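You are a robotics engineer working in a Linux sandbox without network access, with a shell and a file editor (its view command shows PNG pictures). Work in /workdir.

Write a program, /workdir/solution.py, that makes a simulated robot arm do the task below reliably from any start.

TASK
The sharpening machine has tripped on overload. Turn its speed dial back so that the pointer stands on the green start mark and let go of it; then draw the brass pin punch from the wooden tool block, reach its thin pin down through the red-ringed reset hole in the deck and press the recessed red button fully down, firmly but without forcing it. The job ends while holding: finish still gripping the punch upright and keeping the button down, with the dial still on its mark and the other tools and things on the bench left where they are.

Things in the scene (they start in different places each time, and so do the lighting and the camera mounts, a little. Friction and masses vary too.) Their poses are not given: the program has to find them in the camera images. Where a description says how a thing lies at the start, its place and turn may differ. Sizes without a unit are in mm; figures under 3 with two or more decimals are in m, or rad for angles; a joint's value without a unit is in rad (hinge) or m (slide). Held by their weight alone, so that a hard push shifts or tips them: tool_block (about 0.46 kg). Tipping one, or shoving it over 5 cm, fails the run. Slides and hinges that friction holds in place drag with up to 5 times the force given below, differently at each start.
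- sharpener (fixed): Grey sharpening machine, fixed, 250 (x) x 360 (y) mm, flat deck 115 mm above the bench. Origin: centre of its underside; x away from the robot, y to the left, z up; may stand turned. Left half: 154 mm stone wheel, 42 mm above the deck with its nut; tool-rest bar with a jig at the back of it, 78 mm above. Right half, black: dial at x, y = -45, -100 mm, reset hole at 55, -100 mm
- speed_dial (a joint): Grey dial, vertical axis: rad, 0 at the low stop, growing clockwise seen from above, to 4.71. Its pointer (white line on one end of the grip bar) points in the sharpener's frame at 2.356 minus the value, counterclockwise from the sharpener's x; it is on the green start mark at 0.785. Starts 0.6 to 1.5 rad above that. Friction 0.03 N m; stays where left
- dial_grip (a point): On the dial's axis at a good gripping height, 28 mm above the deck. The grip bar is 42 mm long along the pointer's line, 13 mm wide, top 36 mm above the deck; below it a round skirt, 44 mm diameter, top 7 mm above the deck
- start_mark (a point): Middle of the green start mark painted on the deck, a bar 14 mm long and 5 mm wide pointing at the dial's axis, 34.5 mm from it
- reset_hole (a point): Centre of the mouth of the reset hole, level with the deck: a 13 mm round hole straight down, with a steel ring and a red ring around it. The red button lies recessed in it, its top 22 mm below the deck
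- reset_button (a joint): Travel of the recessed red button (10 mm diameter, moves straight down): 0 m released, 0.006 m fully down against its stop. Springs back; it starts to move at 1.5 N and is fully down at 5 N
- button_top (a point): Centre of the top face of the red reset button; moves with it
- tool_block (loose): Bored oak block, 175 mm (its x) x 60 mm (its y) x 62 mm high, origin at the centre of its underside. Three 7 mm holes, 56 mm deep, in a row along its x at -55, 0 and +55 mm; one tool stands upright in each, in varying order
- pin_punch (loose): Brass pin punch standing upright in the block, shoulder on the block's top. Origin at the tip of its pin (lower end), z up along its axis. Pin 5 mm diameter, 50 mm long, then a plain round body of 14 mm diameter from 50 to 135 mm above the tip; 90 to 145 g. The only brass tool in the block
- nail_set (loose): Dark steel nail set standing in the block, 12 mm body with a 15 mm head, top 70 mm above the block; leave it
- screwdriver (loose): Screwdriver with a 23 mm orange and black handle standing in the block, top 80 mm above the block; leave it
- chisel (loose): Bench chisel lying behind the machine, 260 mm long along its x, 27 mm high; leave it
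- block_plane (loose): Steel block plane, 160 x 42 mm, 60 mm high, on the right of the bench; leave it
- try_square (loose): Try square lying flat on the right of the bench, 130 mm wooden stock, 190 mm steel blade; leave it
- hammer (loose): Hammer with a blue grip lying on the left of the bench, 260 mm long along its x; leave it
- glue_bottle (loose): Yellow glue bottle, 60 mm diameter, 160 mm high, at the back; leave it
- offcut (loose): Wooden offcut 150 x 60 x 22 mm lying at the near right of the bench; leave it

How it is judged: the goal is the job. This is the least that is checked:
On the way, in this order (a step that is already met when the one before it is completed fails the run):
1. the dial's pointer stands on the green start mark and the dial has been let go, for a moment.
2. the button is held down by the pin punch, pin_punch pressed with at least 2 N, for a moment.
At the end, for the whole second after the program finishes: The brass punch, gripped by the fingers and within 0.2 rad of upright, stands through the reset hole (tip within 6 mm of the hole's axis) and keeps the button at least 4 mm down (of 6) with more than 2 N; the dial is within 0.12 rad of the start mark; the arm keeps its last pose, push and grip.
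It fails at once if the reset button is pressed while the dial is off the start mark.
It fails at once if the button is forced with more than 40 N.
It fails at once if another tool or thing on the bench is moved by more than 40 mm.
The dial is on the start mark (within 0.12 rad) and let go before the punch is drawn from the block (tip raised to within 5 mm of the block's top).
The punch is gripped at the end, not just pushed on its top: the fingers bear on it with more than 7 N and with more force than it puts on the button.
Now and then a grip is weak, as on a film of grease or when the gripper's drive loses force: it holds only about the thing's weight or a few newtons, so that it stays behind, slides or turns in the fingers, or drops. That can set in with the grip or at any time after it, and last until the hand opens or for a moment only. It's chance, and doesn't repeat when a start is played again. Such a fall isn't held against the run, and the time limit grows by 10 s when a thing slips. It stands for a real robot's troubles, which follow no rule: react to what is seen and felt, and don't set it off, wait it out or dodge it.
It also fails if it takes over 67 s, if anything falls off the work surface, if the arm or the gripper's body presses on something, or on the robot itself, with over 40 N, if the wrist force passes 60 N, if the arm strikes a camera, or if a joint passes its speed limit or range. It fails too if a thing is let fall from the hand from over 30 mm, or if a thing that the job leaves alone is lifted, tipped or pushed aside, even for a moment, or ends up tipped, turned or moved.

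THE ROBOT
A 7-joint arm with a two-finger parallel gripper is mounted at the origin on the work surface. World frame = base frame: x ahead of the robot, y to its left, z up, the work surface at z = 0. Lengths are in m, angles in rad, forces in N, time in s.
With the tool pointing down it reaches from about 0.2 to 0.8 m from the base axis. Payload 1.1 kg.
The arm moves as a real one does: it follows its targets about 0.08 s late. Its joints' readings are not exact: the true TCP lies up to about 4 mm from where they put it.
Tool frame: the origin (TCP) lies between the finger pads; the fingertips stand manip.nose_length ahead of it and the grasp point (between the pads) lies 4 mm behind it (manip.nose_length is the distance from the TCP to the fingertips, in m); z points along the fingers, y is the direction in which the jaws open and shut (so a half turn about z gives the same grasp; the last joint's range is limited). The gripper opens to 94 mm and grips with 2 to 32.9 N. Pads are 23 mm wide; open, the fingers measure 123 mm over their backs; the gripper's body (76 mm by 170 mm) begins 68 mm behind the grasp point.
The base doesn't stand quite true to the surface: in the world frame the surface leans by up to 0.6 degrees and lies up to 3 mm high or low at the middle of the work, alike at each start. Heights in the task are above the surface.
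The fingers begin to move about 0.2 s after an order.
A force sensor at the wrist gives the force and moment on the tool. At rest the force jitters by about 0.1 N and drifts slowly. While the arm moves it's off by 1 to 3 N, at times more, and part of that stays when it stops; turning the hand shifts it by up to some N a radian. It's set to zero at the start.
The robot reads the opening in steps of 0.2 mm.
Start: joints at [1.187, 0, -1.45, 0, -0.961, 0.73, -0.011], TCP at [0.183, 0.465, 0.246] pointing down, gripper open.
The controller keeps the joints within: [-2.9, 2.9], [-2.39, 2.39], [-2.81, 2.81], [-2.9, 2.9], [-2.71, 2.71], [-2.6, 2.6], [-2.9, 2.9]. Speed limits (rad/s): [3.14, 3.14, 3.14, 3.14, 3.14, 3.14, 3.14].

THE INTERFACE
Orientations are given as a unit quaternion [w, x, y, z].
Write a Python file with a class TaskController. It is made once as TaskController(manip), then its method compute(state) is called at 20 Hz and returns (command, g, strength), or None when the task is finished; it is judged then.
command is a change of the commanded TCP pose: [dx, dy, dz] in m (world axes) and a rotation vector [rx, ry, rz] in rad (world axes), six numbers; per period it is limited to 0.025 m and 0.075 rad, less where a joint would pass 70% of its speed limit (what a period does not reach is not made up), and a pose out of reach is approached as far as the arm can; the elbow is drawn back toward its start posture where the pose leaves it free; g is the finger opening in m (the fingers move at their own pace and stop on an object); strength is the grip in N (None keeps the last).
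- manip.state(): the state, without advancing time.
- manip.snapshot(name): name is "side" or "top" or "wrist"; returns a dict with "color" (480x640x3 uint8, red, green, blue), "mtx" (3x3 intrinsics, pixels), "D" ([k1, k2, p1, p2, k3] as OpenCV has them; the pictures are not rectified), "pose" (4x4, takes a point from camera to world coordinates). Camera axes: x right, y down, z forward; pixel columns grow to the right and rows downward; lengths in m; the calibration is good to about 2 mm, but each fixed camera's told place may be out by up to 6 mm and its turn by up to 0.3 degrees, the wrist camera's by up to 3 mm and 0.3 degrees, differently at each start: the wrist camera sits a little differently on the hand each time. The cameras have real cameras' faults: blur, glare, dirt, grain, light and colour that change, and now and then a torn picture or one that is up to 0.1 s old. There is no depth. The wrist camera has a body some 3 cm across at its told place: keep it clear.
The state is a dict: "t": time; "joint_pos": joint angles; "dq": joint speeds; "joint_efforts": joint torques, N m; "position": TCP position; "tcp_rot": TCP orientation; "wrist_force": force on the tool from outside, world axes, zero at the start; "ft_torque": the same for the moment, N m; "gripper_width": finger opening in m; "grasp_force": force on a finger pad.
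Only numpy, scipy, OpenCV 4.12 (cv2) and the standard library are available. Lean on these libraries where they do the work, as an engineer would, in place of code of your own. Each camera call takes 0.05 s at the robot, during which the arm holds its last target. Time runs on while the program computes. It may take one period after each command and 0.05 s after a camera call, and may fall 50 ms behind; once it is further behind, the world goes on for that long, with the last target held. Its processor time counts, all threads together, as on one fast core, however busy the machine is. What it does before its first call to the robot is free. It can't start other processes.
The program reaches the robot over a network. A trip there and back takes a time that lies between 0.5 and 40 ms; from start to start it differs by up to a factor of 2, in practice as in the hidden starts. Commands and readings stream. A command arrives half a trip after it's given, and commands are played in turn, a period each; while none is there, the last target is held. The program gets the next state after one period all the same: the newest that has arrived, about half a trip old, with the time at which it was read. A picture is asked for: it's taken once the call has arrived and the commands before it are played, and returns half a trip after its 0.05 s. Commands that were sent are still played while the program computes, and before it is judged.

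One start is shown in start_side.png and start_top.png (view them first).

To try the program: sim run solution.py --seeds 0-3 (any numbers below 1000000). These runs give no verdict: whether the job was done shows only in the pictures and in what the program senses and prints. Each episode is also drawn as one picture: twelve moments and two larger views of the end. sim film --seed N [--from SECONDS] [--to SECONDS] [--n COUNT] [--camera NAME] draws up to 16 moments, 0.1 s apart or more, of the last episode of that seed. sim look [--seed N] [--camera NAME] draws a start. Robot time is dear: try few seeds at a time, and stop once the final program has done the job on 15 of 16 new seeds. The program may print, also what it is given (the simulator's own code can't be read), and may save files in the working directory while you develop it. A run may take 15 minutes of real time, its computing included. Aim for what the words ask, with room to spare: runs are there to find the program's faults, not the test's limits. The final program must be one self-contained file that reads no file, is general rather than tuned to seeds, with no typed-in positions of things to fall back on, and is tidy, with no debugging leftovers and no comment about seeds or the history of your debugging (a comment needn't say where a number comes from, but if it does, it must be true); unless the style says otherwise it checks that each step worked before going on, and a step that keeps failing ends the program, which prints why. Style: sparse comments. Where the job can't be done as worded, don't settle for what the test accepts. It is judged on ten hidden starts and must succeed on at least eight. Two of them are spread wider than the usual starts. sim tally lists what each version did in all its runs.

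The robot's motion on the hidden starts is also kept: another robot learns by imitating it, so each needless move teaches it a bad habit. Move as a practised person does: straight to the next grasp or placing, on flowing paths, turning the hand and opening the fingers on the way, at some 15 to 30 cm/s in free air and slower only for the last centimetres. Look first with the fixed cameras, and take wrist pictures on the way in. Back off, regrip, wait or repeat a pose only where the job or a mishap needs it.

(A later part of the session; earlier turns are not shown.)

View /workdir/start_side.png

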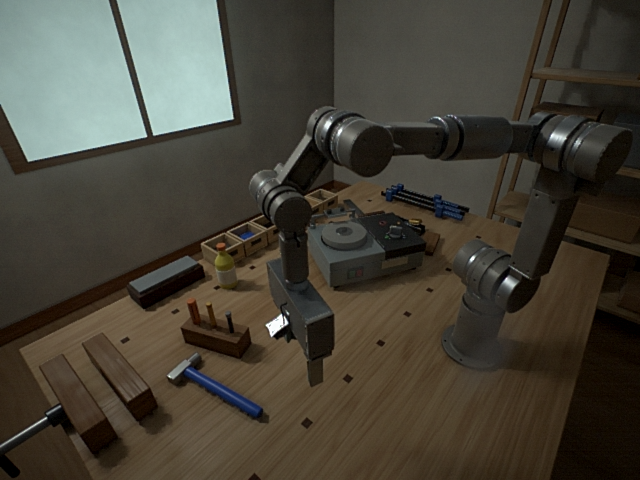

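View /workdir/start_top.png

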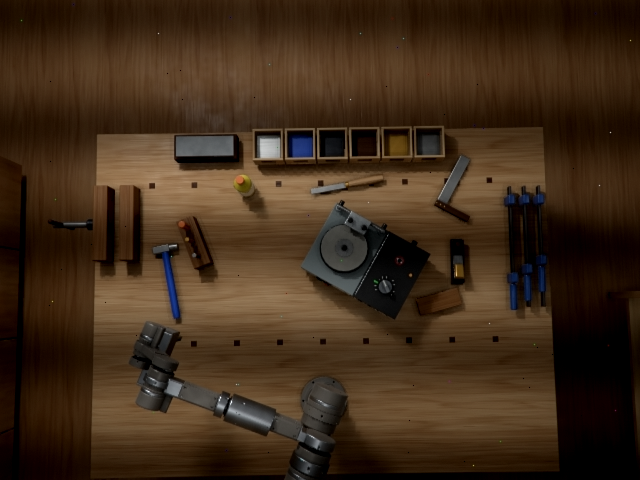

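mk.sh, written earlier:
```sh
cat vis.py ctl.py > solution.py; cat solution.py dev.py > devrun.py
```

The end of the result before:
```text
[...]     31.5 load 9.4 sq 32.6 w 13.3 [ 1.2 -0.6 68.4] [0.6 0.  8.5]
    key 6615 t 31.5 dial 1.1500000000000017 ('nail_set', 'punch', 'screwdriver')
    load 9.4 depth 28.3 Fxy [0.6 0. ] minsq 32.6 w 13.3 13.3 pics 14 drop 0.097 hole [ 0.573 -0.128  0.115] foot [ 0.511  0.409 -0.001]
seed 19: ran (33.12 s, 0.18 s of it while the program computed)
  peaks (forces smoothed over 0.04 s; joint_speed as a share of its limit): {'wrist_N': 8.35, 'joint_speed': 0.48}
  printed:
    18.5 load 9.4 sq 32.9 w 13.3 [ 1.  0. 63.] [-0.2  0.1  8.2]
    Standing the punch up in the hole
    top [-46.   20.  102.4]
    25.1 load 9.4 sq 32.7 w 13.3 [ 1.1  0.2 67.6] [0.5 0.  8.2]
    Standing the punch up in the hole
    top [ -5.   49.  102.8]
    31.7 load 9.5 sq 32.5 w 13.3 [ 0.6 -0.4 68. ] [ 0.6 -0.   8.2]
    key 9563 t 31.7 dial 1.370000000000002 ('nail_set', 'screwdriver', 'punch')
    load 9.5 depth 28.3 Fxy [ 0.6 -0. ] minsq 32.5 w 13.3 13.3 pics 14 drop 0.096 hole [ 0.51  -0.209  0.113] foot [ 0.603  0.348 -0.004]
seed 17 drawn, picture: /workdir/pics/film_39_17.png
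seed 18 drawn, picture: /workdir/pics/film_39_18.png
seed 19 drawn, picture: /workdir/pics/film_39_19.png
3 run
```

```bash
cd /workdir; cat > v.py <<'E'
from vis import *
import pickle
P,log,v=pickle.load(open('data/r_4066.pkl','rb'));m=Frame(*v['machine']);o=[]
for p in [P[2]]+[p for p in P[7:] if p['name']=='wrist'][:5]:
    V=View(p,v['camera_shift']);t=find_lean(V,m(HOLE));im=V.image.copy()
    if t is not None:
        for q in V.project(circle(t,.0065)[0]): cv2.circle(im,(int(q[0]),int(q[1])),1,(0,255,255),-1)
    o.append(im[:300,130:530])
S=[]
for k in('4066','6615','9563'):
    P,log,v=pickle.load(open('data/r_%s.pkl'%k,'rb'));h=Frame(*v['machine'])(HOLE)
    for p in [p for p in P[7:] if p['name']=='side']:
        c=View(p).project((h+up(.04))[None])[0].astype(int);S.append(cv2.resize(p['color'][c[1]-25:c[1]+25,c[0]-11:c[0]+11],(133,300),interpolation=cv2.INTER_CUBIC))
S=np.hstack(S);S=np.pad(np.clip(S*1.6,0,255).astype(np.uint8),((0,0),(0,1200-S.shape[1]),(0,0)))
cv2.imwrite('a.png',np.vstack([np.hstack(o[:3]),np.hstack(o[3:]),S])[...,::-1])
E
python3 v.py
```

View /workdir/a.png

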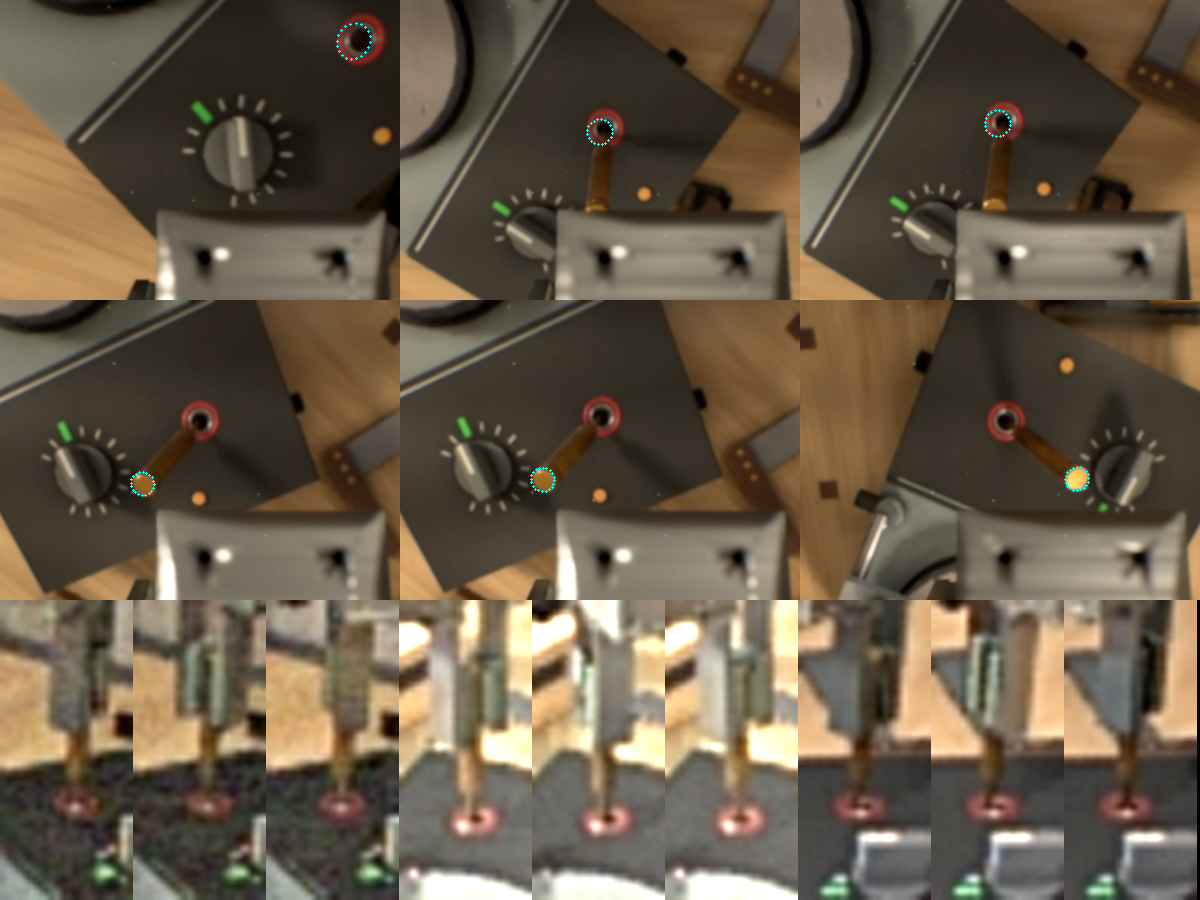

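```bash
cd /workdir; python3 - <<'E'
s=open('vis.py').read()
s=s.replace("""    colour = np.log(view.sample(view.image, body) + 12.0)
    yellow = colour[..., :2].min(2) - colour[..., 2]
""","""    r, g, b = cv2.split(np.log(view.sample(view.image, body) + 12.0))
    yellow = g - b - 0.6 * np.abs(r - g)
""").replace("np.clip(yellow / 0.3, 0, 1)","np.clip(yellow / 0.2, 0, 1)")
open('vis.py','w').write(s)
s=open('ctl.py').read()
s=s.replace("lookout = hole + up(0.2) - 0.075 * ahead(self.heading)","lookout = overhead(hole - 0.078 * ahead(self.heading), hole[2] + 0.235)")
s=s.replace("overhead(self.target, hole[2] + 0.19), lookout]","overhead(self.target, hole[2] + 0.2), lookout]")
s=s.replace("""        on_mark = self.machine.yaw + np.pi / 2
""","""        on_mark = self.machine.yaw + np.pi / 2
        if on_mark - np.arctan2(dial[1], dial[0]) > WRIST_RANGE:
            on_mark -= np.pi
""").replace("ARM_SPAN =","WRIST_RANGE = 2.8\nARM_SPAN =")
s=s.replace("""    def look_at_machine(self, via, heading):
""","""    def look_at_machine(self, via=()):
        heading = self.machine.yaw + 0.8
""").replace("look_at_machine([], self.machine.yaw + 0.8)","look_at_machine()").replace("dial + up(0.1)], self.heading)","dial + up(0.12)])")
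s=s.replace("""        yield from self.glide([*via, lookout], heading, end_speed=LOOK_SPEED)
        yield from self.look_from(lookout, heading, self.measure_m""","""        yield from self.glide([*via, lookout], heading, end_speed=LOOK_SPEED)
        yield from self.look_from(lookout, heading, self.measure_m""")
s=s.replace("""            dial = self.machine(DIAL)
            yield from self.look_at_machine([dial + up(0.055), dial + up(0.12)])""","""            yield from self.glide([self.machine(DIAL + up(0.055))], end_speed=0.1)
            yield from self.look_at_machine([self.machine(DIAL + up(0.11))])""")
s=s.replace("if touched is None or self.load() < 0.7 and self.position[2] > touch_height - BUTTON_TRAVEL:","if touched is None or (self.load() < 0.7 and self.position[2] > touch_height - BUTTON_TRAVEL):")
s=s.replace("""        yield from self.hold_button()

""","""        yield from self.hold_button()
        print(f"Holding the button down with {self.load():.1f} N, grip {self.squeeze:.0f} N")

""",1)
open('ctl.py','w').write(s)
E
cat > v.py <<'E'
import vis,pickle,glob,numpy as np
from vis import *
np.set_printoptions(precision=3,suppress=True)
P,log,v=pickle.load(open('data/r_4066.pkl','rb'));m=Frame(*v['machine'])
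for p in [P[2]]+[p for p in P[7:] if p['name']=='wrist']:
    t=find_lean(View(p,v['camera_shift']),m(HOLE));print(None if t is None else t-m(HOLE))
src=open('vis.py').read().replace("if score[i, j] > 5 else None",",score[i,j],np.sort(score.max(1))[-2]");g={};exec(src,g)
for f in sorted(glob.glob('data/start*')):
    d=pickle.load(open(f,'rb'));a,b=(g['find_machine'](View(d[n])) for n in('top','side'));print(a[1:],b[1:],a[0](DIAL)-b[0](DIAL),round(a[0].yaw-b[0].yaw,2))
for f in sorted(glob.glob('data/r_*')):
    P,log,v=pickle.load(open(f,'rb'));a=g['find_machine'](View(P[0]));m=Frame(*v['machine']);print(f,np.array(a[1:]),a[0](DIAL)-m(DIAL),round(a[0].yaw-m.yaw,3),round(m.yaw,2),v['camera_shift']*1e3)
E
python3 v.py
cat > t_f.py <<'E'

_Dev=TaskController
class TaskController(_Dev):
    n1=n2=0
    def turn_dial(s):
        s.n1+=1;y=s.machine.yaw;o=s.machine(DIAL)
        if s.n1==1: s.machine=Frame(o-turn(y-.25)@DIAL,y-.25);s.dial_error-=.25
        r=yield from super().turn_dial()
        s.machine=Frame(o-turn(y)@DIAL,y)
        return r and s.n1>1
    def carry_punch(s):
        s.n2+=1
        for c in super().carry_punch():
            if s.n2==1: c=(c[0],.0155 if s.position[2]<.15 else 0.,c[2])
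            yield c
        if s.n2==1: return False
        return True
    def grip_height(s): return super().grip_height() if s.n2==0 or not SLID else .138
    def grip_punch(s):
        r=yield from super().grip_punch()
        if s.n2:
            if SLID: s.tip_drop=.096
            else: s.machine.origin=s.machine.origin+[.0065,0,0]
        return r
E
sh mk.sh; (cat devrun.py; echo SLID=0; cat t_f.py) > t1.py; sim run t1.py --seeds 20;(cat devrun.py | sed 's/^WRIST_RANGE = 2.8/WRIST_RANGE = 1.0/'; echo SLID=1; cat t_f.py) > t1.py; sim run t1.py --seeds 14
```

```text
[-0.033  0.031  0.104]
[-0.006  0.006  0.113]
[-0.006  0.006  0.113]
[-0.051  0.003  0.102]
[-0.051  0.003  0.102]
[-0.037  0.037  0.101]
[-0.037  0.037  0.101]
(np.float32(33.613007), np.float32(4.5859947)) (np.float32(15.964137), np.float32(5.5888534)) [ 0.013 -0.013  0.   ] 0.02
(np.float32(31.274876), np.float32(6.716)) (np.float32(9.565578), np.float32(4.252029)) [ 0.    -0.012  0.   ] 0.0
(np.float32(24.347681), np.float32(6.118914)) (np.float32(13.627712), np.float32(2.9554386)) [0.001 0.008 0.   ] 0.03
(np.float32(23.569008), np.float32(7.0612035)) (np.float32(8.299964), np.float32(4.057343)) [ 0.004 -0.01   0.   ] 0.03
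(np.float32(28.262564), np.float32(6.7502246)) (np.float32(7.2175727), np.float32(1.5761034)) [-0.003 -0.     0.   ] -0.01
(np.float32(30.512987), np.float32(6.3836274)) (np.float32(14.344336), np.float32(7.0329847)) [-0.004 -0.005  0.   ] 0.02
(np.float32(36.311226), np.float32(5.524286)) (np.float32(17.312294), np.float32(11.564425)) [ 0.002 -0.013  0.   ] 0.0
(np.float32(31.229912), np.float32(2.278483)) (np.float32(19.115509), np.float32(5.7847934)) [ 0.001 -0.005  0.   ] 0.01
(np.float32(18.70016), np.float32(4.3862605)) (np.float32(15.43332), np.float32(8.522551)) [0.003 0.002 0.   ] 0.02
(np.float32(40.951786), np.float32(0.8394263)) (np.float32(7.342712), np.float32(3.80397)) [ 0.004 -0.01   0.   ] -0.01
(np.float32(24.277607), np.float32(8.925553)) (np.float32(12.393816), np.float32(7.8169985)) [-0.017 -0.     0.   ] 0.02
(np.float32(32.510193), np.float32(16.409122)) (np.float32(12.155607), np.float32(4.7960486)) [ 0.016 -0.023  0.   ] 0.03
data/r_0222.pkl [25.726  7.445] [ 0.002  0.002 -0.   ] -0.005 -0.16 [-1.65 -2.7   0.7 ]
data/r_0397.pkl [28.263  6.75 ] [-0.002 -0.007  0.001] -0.024 0.29 [-0.65 -2.15  1.4 ]
data/r_2714.pkl [40.952  0.839] [-0.003  0.001  0.002] -0.02 -0.13 [ 1.15 -3.3  -1.  ]
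data/r_2868.pkl [24.278  8.926] [-0.012 -0.001  0.001] -0.002 -0.49 [-1.15 -3.85 -1.6 ]
data/r_2897.pkl [36.311  5.524] [-0.    -0.003  0.002] -0.012 -0.51 [ 0.5  -2.35  0.7 ]
data/r_3150.pkl [30.513  6.384] [-0.004 -0.007  0.001] 0.005 -0.25 [-1.35 -2.7   1.6 ]
data/r_3363.pkl [37.319  9.58 ] [-0.005  0.005  0.001] -0.032 -0.24 [ 1.85 -2.    1.9 ]
data/r_3643.pkl [33.613  4.586] [0.001 0.003 0.002] -0.023 -0.1 [-1.5  -3.65  0.4 ]
data/r_4066.pkl [37.459  7.845] [-0.013  0.006  0.001] 0.022 -0.47 [ 0.15 -1.15  2.3 ]
data/r_5621.pkl [36.043 18.465] [-0.     0.003  0.   ] 0.005 0.4 [-0.35 -1.85  2.  ]
data/r_5984.pkl [24.348  6.119] [-0.007  0.01  -0.   ] 0.01 0.19 [ 1.35 -3.15  0.3 ]
data/r_6002.pkl [31.23   2.278] [-0.005 -0.002  0.001] -0.01 -0.12 [-1.2  -0.15 -0.4 ]
data/r_6315.pkl [32.51  16.409] [0.003 0.001 0.   ] -0.007 -0.08 [-1.5 -2.5  0.7]
data/r_6615.pkl [36.896  8.348] [-0.003  0.005  0.   ] -0.017 0.26 [-1.   -4.05  1.3 ]
data/r_6877.pkl [36.722  6.082] [-0.006 -0.006  0.001] -0.028 -0.5 [ 0.  -3.8  1. ]
data/r_7015.pkl [31.275  6.716] [-0.009 -0.001  0.002] -0.032 -0.3 [-0.5 -1.  -1.6]
data/r_7156.pkl [31.531  4.998] [-0.007  0.003  0.   ] -0.02 0.56 [-1.2  -3.35  0.3 ]
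data/r_7374.pkl [23.569  7.061] [ 0.006 -0.     0.001] -0.007 0.13 [-0.7  -3.85 -0.4 ]
data/r_7966.pkl [18.7    4.386] [-0.004 -0.002  0.001] -0.01 -0.02 [ 0.5  -2.85  0.7 ]
data/r_9563.pkl [28.233  4.156] [0.002 0.008 0.002] -0.013 -0.75 [ 0.8  -2.85  0.3 ]
seed 20: ran (23.46 s, 0.1 s of it while the program computed)
  peaks (forces smoothed over 0.04 s; joint_speed as a share of its limit): {'wrist_N': 22.91, 'joint_speed': 0.6}
  printed:
    The dial did not feel square in the fingers; looking at it
    The punch stayed behind; going for it again
    The pin met the deck; trying beside that place
    The pin met the deck; trying beside that place
    Holding the button down with 9.4 N, grip 33 N
    key 8311 t 22.1 dial 0.22000000000000086 ('screwdriver', 'punch', 'nail_set')
    load 9.4 depth 27.7 Fxy [-0.2  0.5] minsq 0.0 w 13.3 15.5 pics 9 drop 0.096 hole [ 0.511 -0.177  0.113] foot [ 0.455  0.207 -0.001]
seed 20 drawn, picture: /workdir/pics/film_40_20.png
1 run
seed 14: ran (26.98 s, 0.09 s of it while the program computed)
  peaks (forces smoothed over 0.04 s; joint_speed as a share of its limit): {'wrist_N': 9.84, 'joint_speed': 0.45}
  printed:
    The dial did not feel square in the fingers; looking at it
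    The punch stayed behind; going for it again
    Holding the button down with 10.2 N, grip 33 N
    key 7156 t 25.7 dial 0.2800000000000009 ('nail_set', 'punch', 'screwdriver')
    load 10.2 depth -2.6 Fxy [-0.4  0.3] minsq 0.0 w 13.0 15.5 pics 9 drop 0.096 hole [ 0.607 -0.069  0.114] foot [0.513 0.377 0.   ]
seed 14 drawn, picture: /workdir/pics/film_41_14.png
1 run
```

```bash
cd /workdir; python3 - <<'E'
s=open('vis.py').read()
a=s.index("    body = pivot + axes");b=s.index("    best = np.argmax(rim")
s=s[:a]+'''    face = pivot + axes[:, None] + circle(0.0, 0.003, 5)[0]
    body = np.hstack([face, pivot + axes[:, None] * np.linspace(0.5, 0.9, 5)[:, None]])
    r, g, b = cv2.split(np.log(view.sample(view.image, body) + 40.0))
    yellow = g - b - 0.6 * np.abs(r - g)
    brass = (np.clip(yellow / 0.1, 0, 1) * view.sample(view.free, body)).mean(1)
'''+s[b:]
s=s.replace("brass[best] > 0.5","brass[best] > 0.45")
s=s.replace("return Frame(chart.point(spots[i]) - turn(yaws[j]) @ MARK, yaws[j]) if score[i, j] > 5 else None","return score[i, j], Frame(chart.point(spots[i]) - turn(yaws[j]) @ MARK, yaws[j])")
s=s.replace("The sharpener's frame at deck height from the top camera: a red ring and a green mark the right way apart.","Contrast and frame (at deck height) of the sharpener: a red ring and a green mark the right way apart.")
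open('vis.py','w').write(s)
s=open('ctl.py').read()
a=s.index("    def survey");b=s.index("    def locate_block")
s=s[:a]+'''    def survey(self):
        for _ in range(TRIES):
            self.top = View(self.manip.snapshot("top"))
            contrast, self.machine = find_machine(self.top)
            if contrast < 15:
                from_side = find_machine(View(self.manip.snapshot("side")))
                contrast, self.machine = max((contrast, self.machine), from_side, key=lambda fit: fit[0])
            if contrast > 5:
                break
        else:
            raise Failure("the fixed cameras do not find the sharpener")
        for _ in range(TRIES):
            self.camera_shift = camera_shift(self.manip.snapshot("wrist"))
            if self.camera_shift is not None:
                return
        print("The wrist camera does not make out the hand; going by its told place")
        self.camera_shift = np.zeros(3)

'''+s[b:]
s=s.replace('''"""Deep on the punch, unless the gripper's body would then come down on the sharpener's tool rest."""''','''"""Deep on the punch, unless the gripper's body would then meet the tool rest or a finger the deck."""''')
s=s.replace('''        return 0.127 if np.any((offsets[:, 0] < 0.05) & (offsets[:, 1] < 0.097)) else GRIP_HEIGHT
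''','''        from_deck = np.abs((self.punch_foot() - self.machine.origin) @ turn(self.machine.yaw)) - [0.125, 0.18, np.inf]
        crowded = np.any((offsets[:, 0] < 0.05) & (offsets[:, 1] < 0.097)) or from_deck.max() < 0.042
        return 0.129 if crowded else GRIP_HEIGHT
''')
open('ctl.py','w').write(s)
E
cat > v.py <<'E'
import vis,pickle,glob,numpy as np
from vis import *
np.set_printoptions(precision=3,suppress=True)
src=open('vis.py').read().replace("    return pivot + axes[best] if","    print(rim[best],brass[best],end=' ')\n    return pivot + axes[best] if");g={};exec(src,g)
for k in('4066','6615','9563','6877'):
  P,log,v=pickle.load(open('data/r_%s.pkl'%k,'rb'));m=Frame(*v['machine'])
  for p in [P[2]]+[p for p in P[7:] if p['name']=='wrist'][::2]:
    t=g['find_lean'](View(p,v['camera_shift']),m(HOLE));print(k,None if t is None else t-m(HOLE))
for k in('4066','6615','9563','0222','3363'):
  P,log,v=pickle.load(open('data/r_%s.pkl'%k,'rb'));b=Frame(*v['block']);S=[p for p in P if p['name']=='side'];r=[]
  for p in (S[0],S[-1]):
    V=View(p);sh=level_shifts(.015,.0003);sc=V.outline_match(V.edges(1.2),block_outline(b,V.eye,20),sh);r.append(sh[np.argmax(sc)])
  print(k,'block moved mm',(r[1]-r[0])*1e3)
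E
python3 v.py; sh mk.sh; cat solution.py
```

```text
0.43218297 0.8271668725688102 4066 [-0.059  0.001  0.098]
0.48128995 0.9191292444015676 4066 [-0.036 -0.023  0.105]
0.82468283 1.0 4066 [-0.051  0.003  0.102]
0.91628283 1.0 4066 [-0.037  0.037  0.101]
0.32074338 0.6028645263184554 6615 [-0.043 -0.034  0.1  ]
0.80919516 1.0 6615 [-0.043  0.026  0.102]
0.95876753 0.9881312042766405 6615 [0.003 0.048 0.103]
0.5538696 0.5483322033026667 9563 [-0.019  0.038  0.105]
0.7460559 1.0 9563 [-0.046  0.02   0.102]
0.95743656 0.9975694219477653 9563 [-0.005  0.049  0.103]
0.3155346 0.5 6877 [-0.04  -0.035  0.101]
0.6685842 1.0 6877 [-0.049  0.001  0.103]
4066 block moved mm [-0.3 -1.2  0. ]
6615 block moved mm [-1.2  0.   0. ]
9563 block moved mm [-2.7  0.6  0. ]
0222 block moved mm [ 0.  -2.1  0. ]
3363 block moved mm [-0.6 -0.3  0. ]
"""Reset a tripped sharpener: dial back to its start mark, then hold the reset button down with the pin punch."""
from itertools import permutations

import cv2
import numpy as np
from scipy.interpolate import BSpline
from scipy.spatial.transform import Rotation

cv2.setNumThreads(1)

# Sharpener, in its own frame.
DECK = 0.115
DIAL = np.array([-0.045, -0.100, 0.0])
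MARK = np.array([-0.045, -0.0655, 0.0])
HOLE = np.array([0.055, -0.100, 0.0])
BUTTON_DEPTH = 0.022
BUTTON_TRAVEL = 0.006
BAR_TOP = 0.036

# Tool block; each tool's top as (radius, height above the bench).
BLOCK = np.array([0.175, 0.060, 0.062])
PUNCH_LENGTH = 0.135
PUNCH_TIP = 0.012
SLOTS = (-0.055, 0.0, 0.055)
TOPS = {"punch": (0.0065, 0.147), "nail_set": (0.0072, 0.132), "screwdriver": (0.011, 0.142)}


def up(z):
    return np.array([0.0, 0.0, z])


def ahead(angle):
    return np.array([np.cos(angle), np.sin(angle), 0.0])


def turn(angle):
    return Rotation.from_rotvec(up(angle)).as_matrix()


def wrap(angle):
    return (angle + np.pi) % (2 * np.pi) - np.pi


def blur(image, sigma):
    return cv2.GaussianBlur(image, (0, 0), sigma)


def grid(*axes):
    return np.stack(np.meshgrid(*axes, indexing="ij"), -1).reshape(-1, len(axes))


def span(half, step):
    n = round(half / step)
    return np.arange(-n, n + 1) * step


class Frame:
    """A level frame: origin and turn about z."""

    def __init__(self, origin, yaw):
        self.origin, self.yaw = np.asarray(origin, float), yaw

    def __call__(self, point):
        return self.origin + np.asarray(point) @ turn(self.yaw).T


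class View:
    """An undistorted picture and its camera."""

    def __init__(self, shot, shift=None):
        self.K = shot["mtx"]
        self.image = cv2.undistort(cv2.medianBlur(shot["color"], 3), self.K, shot["D"])
        self.R, self.eye = shot["pose"][:3, :3], shot["pose"][:3, 3]
        self.free = np.zeros(self.image.shape[:2], np.float32)
        self.free[5:-5, 5:-5] = 1
        if shift is not None:
            self.eye = self.eye + self.R @ shift
            for outline in HAND_MASK:
                corners = (unproject(self.K, outline) - shift) @ self.K.T
                cv2.fillPoly(self.free, [np.int32(corners[:, :2] / corners[:, 2:])], 0)

    def project(self, points):
        p = np.float32(points - self.eye) @ np.float32(self.R @ self.K.T)
        return p[..., :2] / p[..., 2:]

    def sample(self, image, points):
        pixels = self.project(points)
        rows = pixels.reshape(-1, pixels.shape[-2], 2)
        values = cv2.remap(image, rows, None, cv2.INTER_LINEAR)
        return values.reshape(pixels.shape[:-1] + image.shape[2:])

    def tint(self, points):
        """Redness and yellowness at the points, as log ratios that do not depend on brightness."""
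        return np.median(-np.diff(np.log(self.sample(self.image, points) + 12.0)), axis=0)

    def plan(self, chart):
        """The image as it would look painted on the chart's plane."""
        axes = np.c_[turn(chart.frame.yaw)[:, 1::-1] * chart.res, chart.point((0, 0)) - self.eye]
        return cv2.warpPerspective(self.image, self.K @ self.R.T @ axes, chart.shape[::-1],
                                   flags=cv2.INTER_LINEAR | cv2.WARP_INVERSE_MAP, borderMode=cv2.BORDER_REPLICATE)

    def edges(self, sigma):
        """Colour edges as doubled-angle vectors, so that their polarity does not matter."""
        image = blur(np.log(np.float32(self.image) + 20), sigma)
        gx, gy = (cv2.Sobel(image, -1, *d, scale=sigma / 8) for d in ((1, 0), (0, 1)))
        xx, yy, xy = (cv2.transform(p, np.ones((1, 3))) for p in (gx * gx, gy * gy, gx * gy))
        weight = self.free / (xx + yy + 0.04 ** 2)
        return cv2.merge([(xx - yy) * weight, 2 * xy * weight])

    def outline_match(self, edges, outline, shifts):
        """How well each shifted copy of an outline (points, tangents) lies on the edges."""
        points, tangents = outline
        d = self.project(points + 1e-3 * tangents) - self.project(points)
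        angle = 2 * np.arctan2(d[:, 0], -d[:, 1])
        lens = self.K @ self.R.T
        u, v, w = map(np.add.outer, np.float32(lens @ (points - self.eye).T), np.float32(lens @ shifts.T))
        found = cv2.remap(edges, u / w, v / w, cv2.INTER_LINEAR)
        return (np.float32(np.cos(angle)) @ found[..., 0] + np.float32(np.sin(angle)) @ found[..., 1]) / len(points)


class Chart:
    """A level raster centred on a frame; rows run along its x, columns along its y."""

    def __init__(self, frame, half, res):
        self.frame, self.res = frame, res
        self.mid = np.round(np.divide(half, res))
        self.shape = tuple(int(n) for n in 2 * self.mid + 1)

    def point(self, index):
        return self.frame(np.r_[(np.asarray(index) - self.mid) * self.res, 0.0])


def unproject(K, pixels):
    pixels = np.asarray(pixels, float)
    return np.c_[pixels[:, :2], np.ones(len(pixels))] @ np.linalg.inv(K).T * pixels[:, 2:]


def peak(score):
    return np.array(np.unravel_index(np.argmax(score), score.shape))


def polyline(corners, per_side):
    corners = np.asarray(corners, float)
    sides = np.diff(corners, axis=0)
    steps = (np.arange(per_side) + 0.5) / per_side
    points = corners[:-1, None] + steps[:, None] * sides[:, None]
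    return points.reshape(-1, 3), np.repeat(sides / np.linalg.norm(sides, axis=1)[:, None], per_side, 0)


def circle(centre, radius, count=20):
    a = np.arange(count) * 2 * np.pi / count
    return centre + radius * np.c_[np.cos(a), np.sin(a), 0 * a], np.c_[-np.sin(a), np.cos(a), 0 * a]


def joined(outlines):
    return tuple(np.vstack(part) for part in zip(*outlines))


# The hand in the wrist picture as (column, row, depth): the open left finger and the camera's bracket.
FINGER = [(114, 346, 0.11), (184, 277, 0.16), (219, 279, 0.16), (209, 309, 0.16), (222, 325, 0.162), (184, 412, 0.11), (154, 412, 0.11)]
BRACKET = [(287, 405, 0.045), (287, 199, 0.045), (505, 199, 0.045), (511, 260, 0.045)]
HAND_MASK = [[(280, 192, 0.045), (513, 192, 0.045), (545, 505, 0.045), (280, 505, 0.045)], [(246, 271, 0.16), (466, 271, 0.16), (673, 414, 0.1), (673, 504, 0.1), (23, 504, 0.1), (23, 394, 0.1), (183, 394, 0.1)]]


def camera_shift(shot):
    """How far the wrist camera sits from its told place, in its own axes, from how it sees the open hand."""
    view = View(dict(shot, pose=np.eye(4)))
    outline = joined([polyline(unproject(view.K, part), 12) for part in (FINGER, BRACKET)])
    best = np.zeros(3)
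    for sigma, half, step in ((2.5, 0.006, 0.0005), (1.2, 0.0008, 0.00015)):
        shifts = best + grid(span(half, step), span(half, step), span(half, 2 * step))
        score = view.outline_match(view.edges(sigma), outline, -shifts)
        best = shifts[np.argmax(score)]
    return best if score.max() > 0.35 else None


def ring_kernel(res):
    radius = np.linalg.norm(grid(*[span(0.019, res)] * 2), axis=1)
    ring = np.exp(-((radius - 0.012) / 0.003) ** 2)
    rest = np.exp(-((radius - 0.019) / 0.003) ** 2) + np.exp(-(radius / 0.006) ** 2) * 2
    return np.float32(ring / ring.sum() - rest / rest.sum()).reshape(len(span(0.019, res)), -1)


def find_machine(view):
    """Contrast and frame (at deck height) of the sharpener: a red ring and a green mark the right way apart."""
    chart = Chart(Frame([0.5, 0.0, DECK], 0.0), (0.35, 0.55), 0.0025)
    r, g, b = cv2.split(np.float32(view.plan(chart)))
    ring = np.maximum(cv2.filter2D(r - g, -1, ring_kernel(chart.res)), 0)
    green = np.minimum(g - r, g - b)
    green = blur(green, 1.0) - np.maximum(blur(green, 5.0), 0)
    spots = np.argwhere(green == cv2.dilate(green, np.ones((9, 9))))
    spots = spots[np.argsort(-green[tuple(spots.T)])[:12]]
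    yaws = span(1.5, 0.015)
    reach = (Rotation.from_rotvec(np.outer(yaws, up(1))).apply(HOLE - MARK) / chart.res)[:, :2]
    rings = cv2.remap(ring, np.float32(spots[:, None] + reach)[..., ::-1].copy(), None, cv2.INTER_LINEAR)
    score = np.sqrt(rings * np.maximum(green[tuple(spots.T)], 0)[:, None])
    i, j = peak(score)
    return score[i, j], Frame(chart.point(spots[i]) - turn(yaws[j]) @ MARK, yaws[j])


def find_paint(view, guess, kind, reach=0.025):
    """The centre of the red ring or the green mark near a guess, at the guess's height; None if not seen."""
    chart = Chart(guess, (reach + 0.02,) * 2, 0.0005)
    r, g, b = cv2.split(np.float32(view.plan(chart)))
    if kind == "ring":
        paint, kernel, size = r - g, ring_kernel(chart.res), 0.014
    else:
        paint, kernel, size = g - (r + b) / 2, np.zeros((25, 43), np.float32), 0.008
        kernel[7:18, 7:36] = 1
    score = cv2.matchTemplate(cv2.copyMakeBorder(paint, *np.repeat(np.array(kernel.shape) // 2, 2), cv2.BORDER_REPLICATE),
                              kernel, cv2.TM_CCOEFF_NORMED)
    strength = cv2.filter2D(paint, -1, kernel - kernel.mean())
    index = peak(strength * np.maximum(score, 0))
    if score[tuple(index)] < 0.5 or np.abs(index - chart.mid).max() * chart.res > reach:
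        return None
    near = strength[index[0] - 3:index[0] + 4, index[1] - 3:index[1] + 4]
    m = cv2.moments(np.maximum(near - np.median(near), 0))
    centre = chart.point(index - 3 + np.array([m["m01"], m["m10"]]) / m["m00"])
    return centre if view.sample(view.free, circle(centre, size)[0]).min() > 0.5 else None


def fit_machine(view, guess):
    """The sharpener's frame from a wrist picture; the spacing of ring and mark gives the deck's height."""
    ring = find_paint(view, Frame(guess(HOLE), guess.yaw), "ring")
    mark = find_paint(view, Frame(guess(MARK), guess.yaw), "mark")
    if ring is None or mark is None:
        return None
    scale = np.linalg.norm(HOLE - MARK) / np.linalg.norm(ring - mark)
    ring, mark = (view.eye + (p - view.eye) * scale for p in (ring, mark))
    yaw = np.arctan2(*(ring - mark)[1::-1]) - np.arctan2(*(HOLE - MARK)[1::-1])
    if abs(ring[2] - DECK) > 0.015 or abs(wrap(yaw - guess.yaw)) > 0.15:
        return None
    return Frame(ring - turn(yaw) @ HOLE, wrap(yaw))


def pointer_error(view, machine):
    """The angle by which the dial stands clockwise of the start mark, from the run of the bar's and pointer's edges."""
    errors = np.arange(-0.7, 2.2, 0.01)
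    along, across = span(0.017, 0.002), span(0.009, 0.0005)
    turns = Rotation.from_rotvec(np.outer(machine.yaw + np.pi / 2 - errors, up(1))).as_matrix()
    points = machine(DIAL + up(BAR_TOP)) + grid(along, across, [0.0]) @ turns.transpose(0, 2, 1)
    grey = np.log(blur(np.float32(view.image), 0.7).mean(2) + 20)
    strips, free = (view.sample(m, points).reshape(len(errors), len(along), -1) for m in (grey, view.free))
    slope = np.tanh(np.diff(strips) / 0.06) * free[..., 1:]
    sharpness = (slope.mean(1) ** 2).mean(1)
    best = np.argmax(sharpness)
    return errors[best] if sharpness[best] > max(0.03, 3 * np.median(sharpness)) and free[best].mean() > 0.7 else None


def block_outline(block, eye, per_side=6):
    """The block's edges that can be seen from eye."""
    near = np.where((eye - block.origin) @ turn(block.yaw) > 0, 1, -1)
    a, b, c, d = (block(np.array([sx, sy, 0]) * near * BLOCK / 2) for sx, sy in ((1, -1), (1, 1), (-1, 1), (-1, -1)))
    h = up(BLOCK[2])
    return joined([polyline([a + h, b + h, c + h, d + h, a + h], per_side), polyline([a, b, c], per_side)])


def tools_outline(block, eye):
    """The upright flanks of the three tools as seen from eye."""
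    across = np.cross(eye - block.origin, up(1))
    across *= 0.008 / np.linalg.norm(across)
    feet = [block([slot, 0, 0]) + side * across for slot in SLOTS for side in (-1, 1)]
    return joined([polyline([foot + up(0.07), foot + up(0.135)], 4) for foot in feet])


def level_shifts(half, step):
    return grid(span(half, step), span(half, step), [0.0])


def find_block(side, top):
    """The tool block's frame on the bench: the place where its outline fits both fixed cameras best."""
    side_edges, top_edges = side.edges(1.0), top.edges(1.0)
    shifts = level_shifts(0.09, 0.005)
    fits = []
    for tile in level_shifts(0.18, 0.18) + [0.54, 0.31, 0.0]:
        for yaw in span(1.5, 0.125):
            block = Frame(tile, yaw)
            outline = joined([block_outline(block, side.eye, 4), tools_outline(block, side.eye)])
            score = side.outline_match(side_edges, outline, shifts)
            fits.append((score.max(), Frame(tile + shifts[np.argmax(score)], yaw)))
    found = []
    for score, block in sorted(fits, key=lambda fit: -fit[0])[:40]:
        above = top.outline_match(top_edges, block_outline(block, top.eye), level_shifts(0.018, 0.003)).max()
        inside, around = (block(grid(SLOTS, ys, [0.04])) for ys in ([0.0], [-0.09, 0.09]))
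        redder = [view.tint(inside)[0] - view.tint(around)[0] for view in (side, top)]
        found.append((score + 0.7 * above + np.clip(redder, -0.15, 0.15).sum(), block))
    score, block = max(found, key=lambda fit: fit[0])
    return block if score > 0.45 else None


def top_outline(block, slot, tool):
    radius, height = TOPS[tool]
    return circle(block([slot, 0, height]), radius)


def face_outline(block):
    corners = np.array([(1, 1, 2), (-1, 1, 2), (-1, -1, 2), (1, -1, 2), (1, 1, 2)]) * BLOCK / 2
    return polyline(block(corners), 12)


def fit_block(view, guess, order=None):
    """The block's frame and the order of its tools from a wrist picture; None if they are not clear."""
    edges = view.edges(1.5)
    shifts = level_shifts(0.027, 0.0018)
    if order is None:
        fits = []
        for yaw in guess.yaw + span(0.25, 0.05):
            block = Frame(guess.origin, yaw)
            face = view.outline_match(edges, face_outline(block), shifts)
            tops = {(slot, tool): view.outline_match(edges, top_outline(block, slot, tool), shifts)
                    for slot in SLOTS for tool in TOPS}
            for tools in permutations(TOPS):
                score = 2 * face + sum(tops[place] for place in zip(SLOTS, tools))
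                fits.append((score.max(), Frame(guess.origin + shifts[np.argmax(score)], yaw), tools))
        fits = sorted(fits, key=lambda fit: -fit[0])[:12]
        _, guess, order = max(fits, key=lambda fit: fit[0] + colour_match(view, *fit[1:]))
    for half, step, swing in ((0.006, 0.0015, 0.02), (0.0015, 0.0005, 0.007)):
< truncated lines 335-501 >
            yield self.step(self.position + up(0.003))
            self.speed = 0.0
            return False
        return True

    def close_fingers(self, strength):
        """True if the grip comes up to its strength."""
        self.opening, self.strength = 0.0, strength
        yield from self.wait(0.8, lambda: self.squeeze > 1)
        return (yield from self.wait(0.15, lambda: self.squeeze > 0.92 * strength))

    # Looking

    def wrist_view(self):
        return View(self.manip.snapshot("wrist"), self.camera_shift)

    def survey(self):
        for _ in range(TRIES):
            self.top = View(self.manip.snapshot("top"))
            contrast, self.machine = find_machine(self.top)
            if contrast < 15:
                from_side = find_machine(View(self.manip.snapshot("side")))
                contrast, self.machine = max((contrast, self.machine), from_side, key=lambda fit: fit[0])
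            if contrast > 5:
                break
        else:
            raise Failure("the fixed cameras do not find the sharpener")
        for _ in range(TRIES):
            self.camera_shift = camera_shift(self.manip.snapshot("wrist"))
            if self.camera_shift is not None:
                return
        print("The wrist camera does not make out the hand; going by its told place")
        self.camera_shift = np.zeros(3)

    def locate_block(self):
        for _ in range(TRIES):
            self.block = find_block(View(self.manip.snapshot("side")), self.top)
            if self.block is not None:
                return
            self.top = View(self.manip.snapshot("top"))
        raise Failure("the fixed cameras do not find the tool block")

    def look(self, measure, toward):
        """Take wrist pictures while creeping on, until two agree: a single one may be torn or stale."""
        points = []
        for count in range(5):
            point = measure(self.wrist_view())
            if point is not None:
                if any(np.linalg.norm((point - other) * [1, 1, 0.5]) < 0.0015 for other in points):
                    return True
                points.append(point)
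            way = (toward - self.target) / np.linalg.norm(toward - self.target)
            for _ in range(2):
                yield self.step(self.target + way * LOOK_SPEED * PERIOD if count == 0 else None)
        return False

    def look_from(self, lookout, heading, measure, toward, what):
        """Look from the lookout; should glare or the hand hide the thing, from a little further off."""
        for aside in ([0, 0, 0], [-0.015, -0.03, 0.025], [-0.02, 0.025, 0.04]):
            if any(aside):
                yield from self.glide([Frame(lookout, heading)(aside)], speed=0.15)
            if (yield from self.look(measure, toward)):
                return
        raise Failure(f"the wrist camera does not find {what}")

    def measure_machine(self, view):
        machine = fit_machine(view, self.machine)
        if machine is None:
            return None
        self.machine, self.dial_error = machine, pointer_error(view, machine)
        return machine(HOLE)

    def measure_block(self, view):
        fit = fit_block(view, self.block, self.order)
        if fit is None:
            self.order = None
            return None
        self.block, self.order = fit
        return self.punch_foot()

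    def punch_foot(self):
        return self.block([SLOTS[self.order.index("punch")], 0, 0])

    def look_at_machine(self, via=()):
        heading = self.machine.yaw + 0.8
        lookout = self.machine(DIAL) - 0.04 * ahead(heading) + up(0.14)
        back = (self.target - lookout) * [1, 1, 0]
        via = via or [lookout + 0.05 * back / np.linalg.norm(back) + up(0.03)]
        yield from self.glide([*via, lookout], heading, end_speed=LOOK_SPEED)
        yield from self.look_from(lookout, heading, self.measure_machine, self.machine(DIAL),
                                  "the start mark and the reset hole")

    # The dial

    def set_dial(self):
        yield from self.look_at_machine()
        for _ in range(TRIES):
            if (yield from self.turn_dial()):
                return
            print("The dial did not feel square in the fingers; looking at it")
            yield from self.glide([self.machine(DIAL + up(0.055))], end_speed=0.1)
            yield from self.look_at_machine([self.machine(DIAL + up(0.11))])
            if self.dial_error is not None and abs(self.dial_error) < 0.06:
                return
        raise Failure("the dial does not come to its start mark")

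    def turn_dial(self):
        """True if the pads lay flat on the bar, in line with the mark, when they let go."""
        dial = self.machine(DIAL)
        on_mark = self.machine.yaw + np.pi / 2
        if on_mark - np.arctan2(dial[1], dial[0]) > WRIST_RANGE:
            on_mark -= np.pi
        # Unseen, the bar is met at the middle of its range; the closing jaws square it.
        heading = on_mark - (1.05 if self.dial_error is None else self.dial_error)
        if not (yield from self.reach_down([dial + up(0.085), dial + up(0.055), dial + up(0.024)], heading)):
            return False
        self.opening, self.strength = 0.0, DIAL_GRIP
        yield self.step()
        if self.block is None:
            self.locate_block()
        yield from self.close_fingers(DIAL_GRIP)
        count = max(6, int(np.ceil(1.5 * abs(on_mark - heading) / TURN_RATE / PERIOD)))
        for u in np.linspace(0, 1, count + 1)[1:]:
            give = np.sign(self.force) * np.maximum(np.abs(self.force) - 6, 0) * 0.00003
            yield self.step(self.target + give, heading + (on_mark - heading) * u * u * (3 - 2 * u))
        self.opening, square = OPENING, False
        for _ in range(20):
            if self.width > 0.017 and self.squeeze < 0.5:
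                break
            if self.squeeze > 0.5 * DIAL_GRIP:
                square = 0.012 < self.width < 0.0137 and abs(wrap(self.hand_heading() - on_mark)) < 0.04
            yield self.step()
        return square

    # The punch

    def holding(self):
        return 0.011 < self.width < 0.016

    def is_over(self, point):
        return np.hypot(*(self.position - point)[:2]) < 0.03

    def bring_punch(self):
        gripped = False
        for _ in range(TRIES):
            if not gripped:
                yield from self.look_at_block()
            gripped = yield from self.grip_punch()
            if gripped and ((yield from self.carry_punch()) or self.is_over(self.machine(HOLE))):
                return
            if not self.is_over(self.punch_foot()):
                raise Failure("the punch fell out of the fingers on the way")
            print("The punch stayed behind; going for it again")
            self.opening = OPENING
            yield from self.wait(0.6, lambda: self.width > 0.024)
        raise Failure("the punch cannot be drawn from the block")

    def look_at_block(self):
        lookout = self.block([-0.045, -0.07, 0.23])
        via = [overhead(self.target, 0.175)] if self.target[2] < 0.16 else []
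        if np.linalg.norm(lookout - self.target) > 0.2:
            via += [overhead(self.target, 0.25), overhead((self.target + lookout) / 2, 0.25)]
        elif via:
            via += [overhead(self.target, 0.22)]
        yield from self.glide([*via, lookout], self.block.yaw, end_speed=LOOK_SPEED)
        self.order = None
        yield from self.look_from(lookout, self.block.yaw, self.measure_block, self.block([0, 0, 0.18]),
                                  "the tools in the block")

    def grip_height(self):
        """Deep on the punch, unless the gripper's body would then meet the tool rest or a finger the deck."""
        rest = self.machine(grid(np.linspace(0.06, 0.15, 10), np.linspace(-0.01, 0.18, 20), [0.0]))
        offsets = np.abs((rest - self.punch_foot()) @ turn(self.block.yaw))
        from_deck = np.abs((self.punch_foot() - self.machine.origin) @ turn(self.machine.yaw)) - [0.125, 0.18, np.inf]
        crowded = np.any((offsets[:, 0] < 0.05) & (offsets[:, 1] < 0.097)) or from_deck.max() < 0.042
        return 0.129 if crowded else GRIP_HEIGHT

    def grip_punch(self):
        foot, height = self.punch_foot(), self.grip_height()
        if not (yield from self.reach_down([foot + up(0.195), foot + up(0.165), foot + up(height)], self.block.yaw)):
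            return False
        firm = yield from self.close_fingers(PUNCH_GRIP)
        for _ in range(2):
            if self.holding() and not firm:
                print("The grip is weak; gripping again")
                firm = yield from self.regrip(0.2)
        self.tip_drop = self.position[2] - foot[2] - PUNCH_TIP
        return self.holding()

    def regrip(self, seconds):
        """Let go of the standing punch for an instant; the order to close follows before the fingers have moved."""
        self.opening = 0.024
        yield from self.wait(seconds)
        self.opening = 0.0
        yield from self.wait(0.25)
        return (yield from self.close_fingers(PUNCH_GRIP))

    def carry_punch(self):
        """Draw the punch and bring it over the hole, high enough to clear things even if it has slid down."""
        def lost():
            return not self.holding()
        start, hole = self.target, self.machine(HOLE)
        over_hole = hole + up(self.tip_drop + 0.025)
        path = [overhead(start, 0.2), overhead(start, 0.32), overhead(hole, 0.32), over_hole]
        return ((yield from self.glide([start + up(0.04)], speed=0.12, end_speed=0.12, until=lost))
                and (yield from self.glide(path, end_speed=0.04, until=lost)))

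    # The button

    def hold_button(self):
        hole = aim = self.machine(HOLE)
        beside = [hole + 0.004 * ahead(k * np.pi / 4) for k in (0, 4, 2, 6, 1, 5, 3, 7)]
        regrips = 0
        while True:
            outcome = (yield from self.press(aim)) if self.holding() else "lost"
            if outcome == "down":
                return
            if outcome == "blocked":
                if not beside:
                    raise Failure("the pin does not go into the reset hole")
                print("The pin met the deck; trying beside that place")
                aim, clear = beside.pop(0), self.position[2] + 0.006
                yield from self.glide([overhead(self.target, clear), overhead(aim, clear), overhead(aim, clear - 0.002)],
                                      speed=0.03)
                continue
            regrips += 1
            if regrips > 6:
                raise Failure("the fingers keep losing their hold on the punch")
            if self.holding():
                print("The punch slides in the fingers; gripping it again")
                yield from self.ease_off()
            # Each quick regrip lets the punch lean a little more, so every third time it is set upright afresh.
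            if self.holding() and regrips % 3:
                yield from self.regrip(0.1 * (regrips % 3))
            else:
                yield from self.right_punch(aim)
            self.tip_drop = self.position[2] - (hole[2] - BUTTON_DEPTH)

    def right_punch(self, hole):
        """Take the punch that leans in the reset hole with the jaws along its lean, which stands it upright."""
        print("Standing the punch up in the hole")
        self.opening = OPENING
        yield from self.wait(0.6, lambda: self.width > 0.024)
        lookout = overhead(hole - 0.078 * ahead(self.heading), hole[2] + 0.235)
        yield from self.glide([overhead(self.target, hole[2] + 0.15), overhead(self.target, hole[2] + 0.2), lookout])

        def measure(view):
            self.punch_top = find_lean(view, hole)
            return self.punch_top
        yield from self.look_from(lookout, self.heading, measure, hole, "the punch in the reset hole")
        lean = (self.punch_top - hole) * [1, 1, 0]
        heading = self.heading
        if np.linalg.norm(lean) > 0.005:
            radial = np.arctan2(hole[1], hole[0])
            heading = radial + wrap(2 * (np.arctan2(lean[1], lean[0]) + np.pi / 2 - radial)) / 2
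        self.opening = 0.06
        grip, over = hole + up(GRIP_HEIGHT - PUNCH_TIP - BUTTON_DEPTH), hole + 0.8 * lean
        if (yield from self.reach_down([over + up(0.18), over + up(0.14), grip + 0.8 * lean], heading)):
            yield from self.glide([grip], speed=0.08)
            yield from self.close_fingers(PUNCH_GRIP)

    def load(self):
        return self.force[2] - self.unloaded

    def ease_off(self):
        """Let the button come up, so that it does not flick the punch when the fingers open."""
        rise = np.interp(self.load(), [1.5, 5.0], [0.001, BUTTON_TRAVEL + 0.001])
        yield from self.glide([overhead(self.target, self.position[2] + rise)], speed=0.04)
        yield from self.wait(0.25, lambda: self.load() < 2)

    def lower(self, aim, touch_height):
        """Lower the punch until it meets something, or should have; slowly, as it may have slid down in the fingers."""
        readings = []
        for tick in range(200):
            readings.append(self.force[2])
            if self.unloaded is None or len(readings) > 8:
                self.unloaded = np.median(readings)
            if self.load() > 1.8 or self.position[2] < touch_height - BUTTON_TRAVEL or not self.holding():
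                return
            speed = np.interp(self.target[2] - touch_height, [-0.002, 0.004], [0.02, 0.04])
            off = (aim - self.position) * [1, 1, 0]
            steer = 0.1 * off * (tick > 4 and np.linalg.norm(off) > 0.002)
            yield self.step(self.target + steer - up(speed * PERIOD))
        raise Failure("the arm does not get down to the reset hole")

    def press(self, aim):
        """Bear down firmly: "down" if the button's soft travel was felt first, else "blocked" or "slipping"."""
        touch_height = aim[2] - BUTTON_DEPTH + self.tip_drop
        touched, steady = None, 0
        for _ in range(200):
            if touched is None or (self.load() < 0.7 and self.position[2] > touch_height - BUTTON_TRAVEL):
                yield from self.lower(aim, touch_height)
                touched, stiff_at = self.position[2], None
                yield self.step(overhead(self.target, touched - 0.0035))
            if stiff_at is None and self.load() > 6.5:
                stiff_at = self.position[2]
            if not self.holding() or touched - self.position[2] > BUTTON_TRAVEL + 0.003:
                return "slipping"
            steady = steady + 1 if FIRM <= self.load() <= 2 * FIRM else 0
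            if steady > 5:
                if self.squeeze < 2 * self.load():
                    return "slipping"
                return "down" if touched - stiff_at > 0.002 else "blocked"
            speed = np.interp(self.load(), [4.5, 6.5, FIRM + 1.5, 1.6 * FIRM, 3 * FIRM], [0.007, 0.003, 0.0, 0.0, -0.006])
            yield self.step(self.target - up(speed * PERIOD))
        return "slipping"
```

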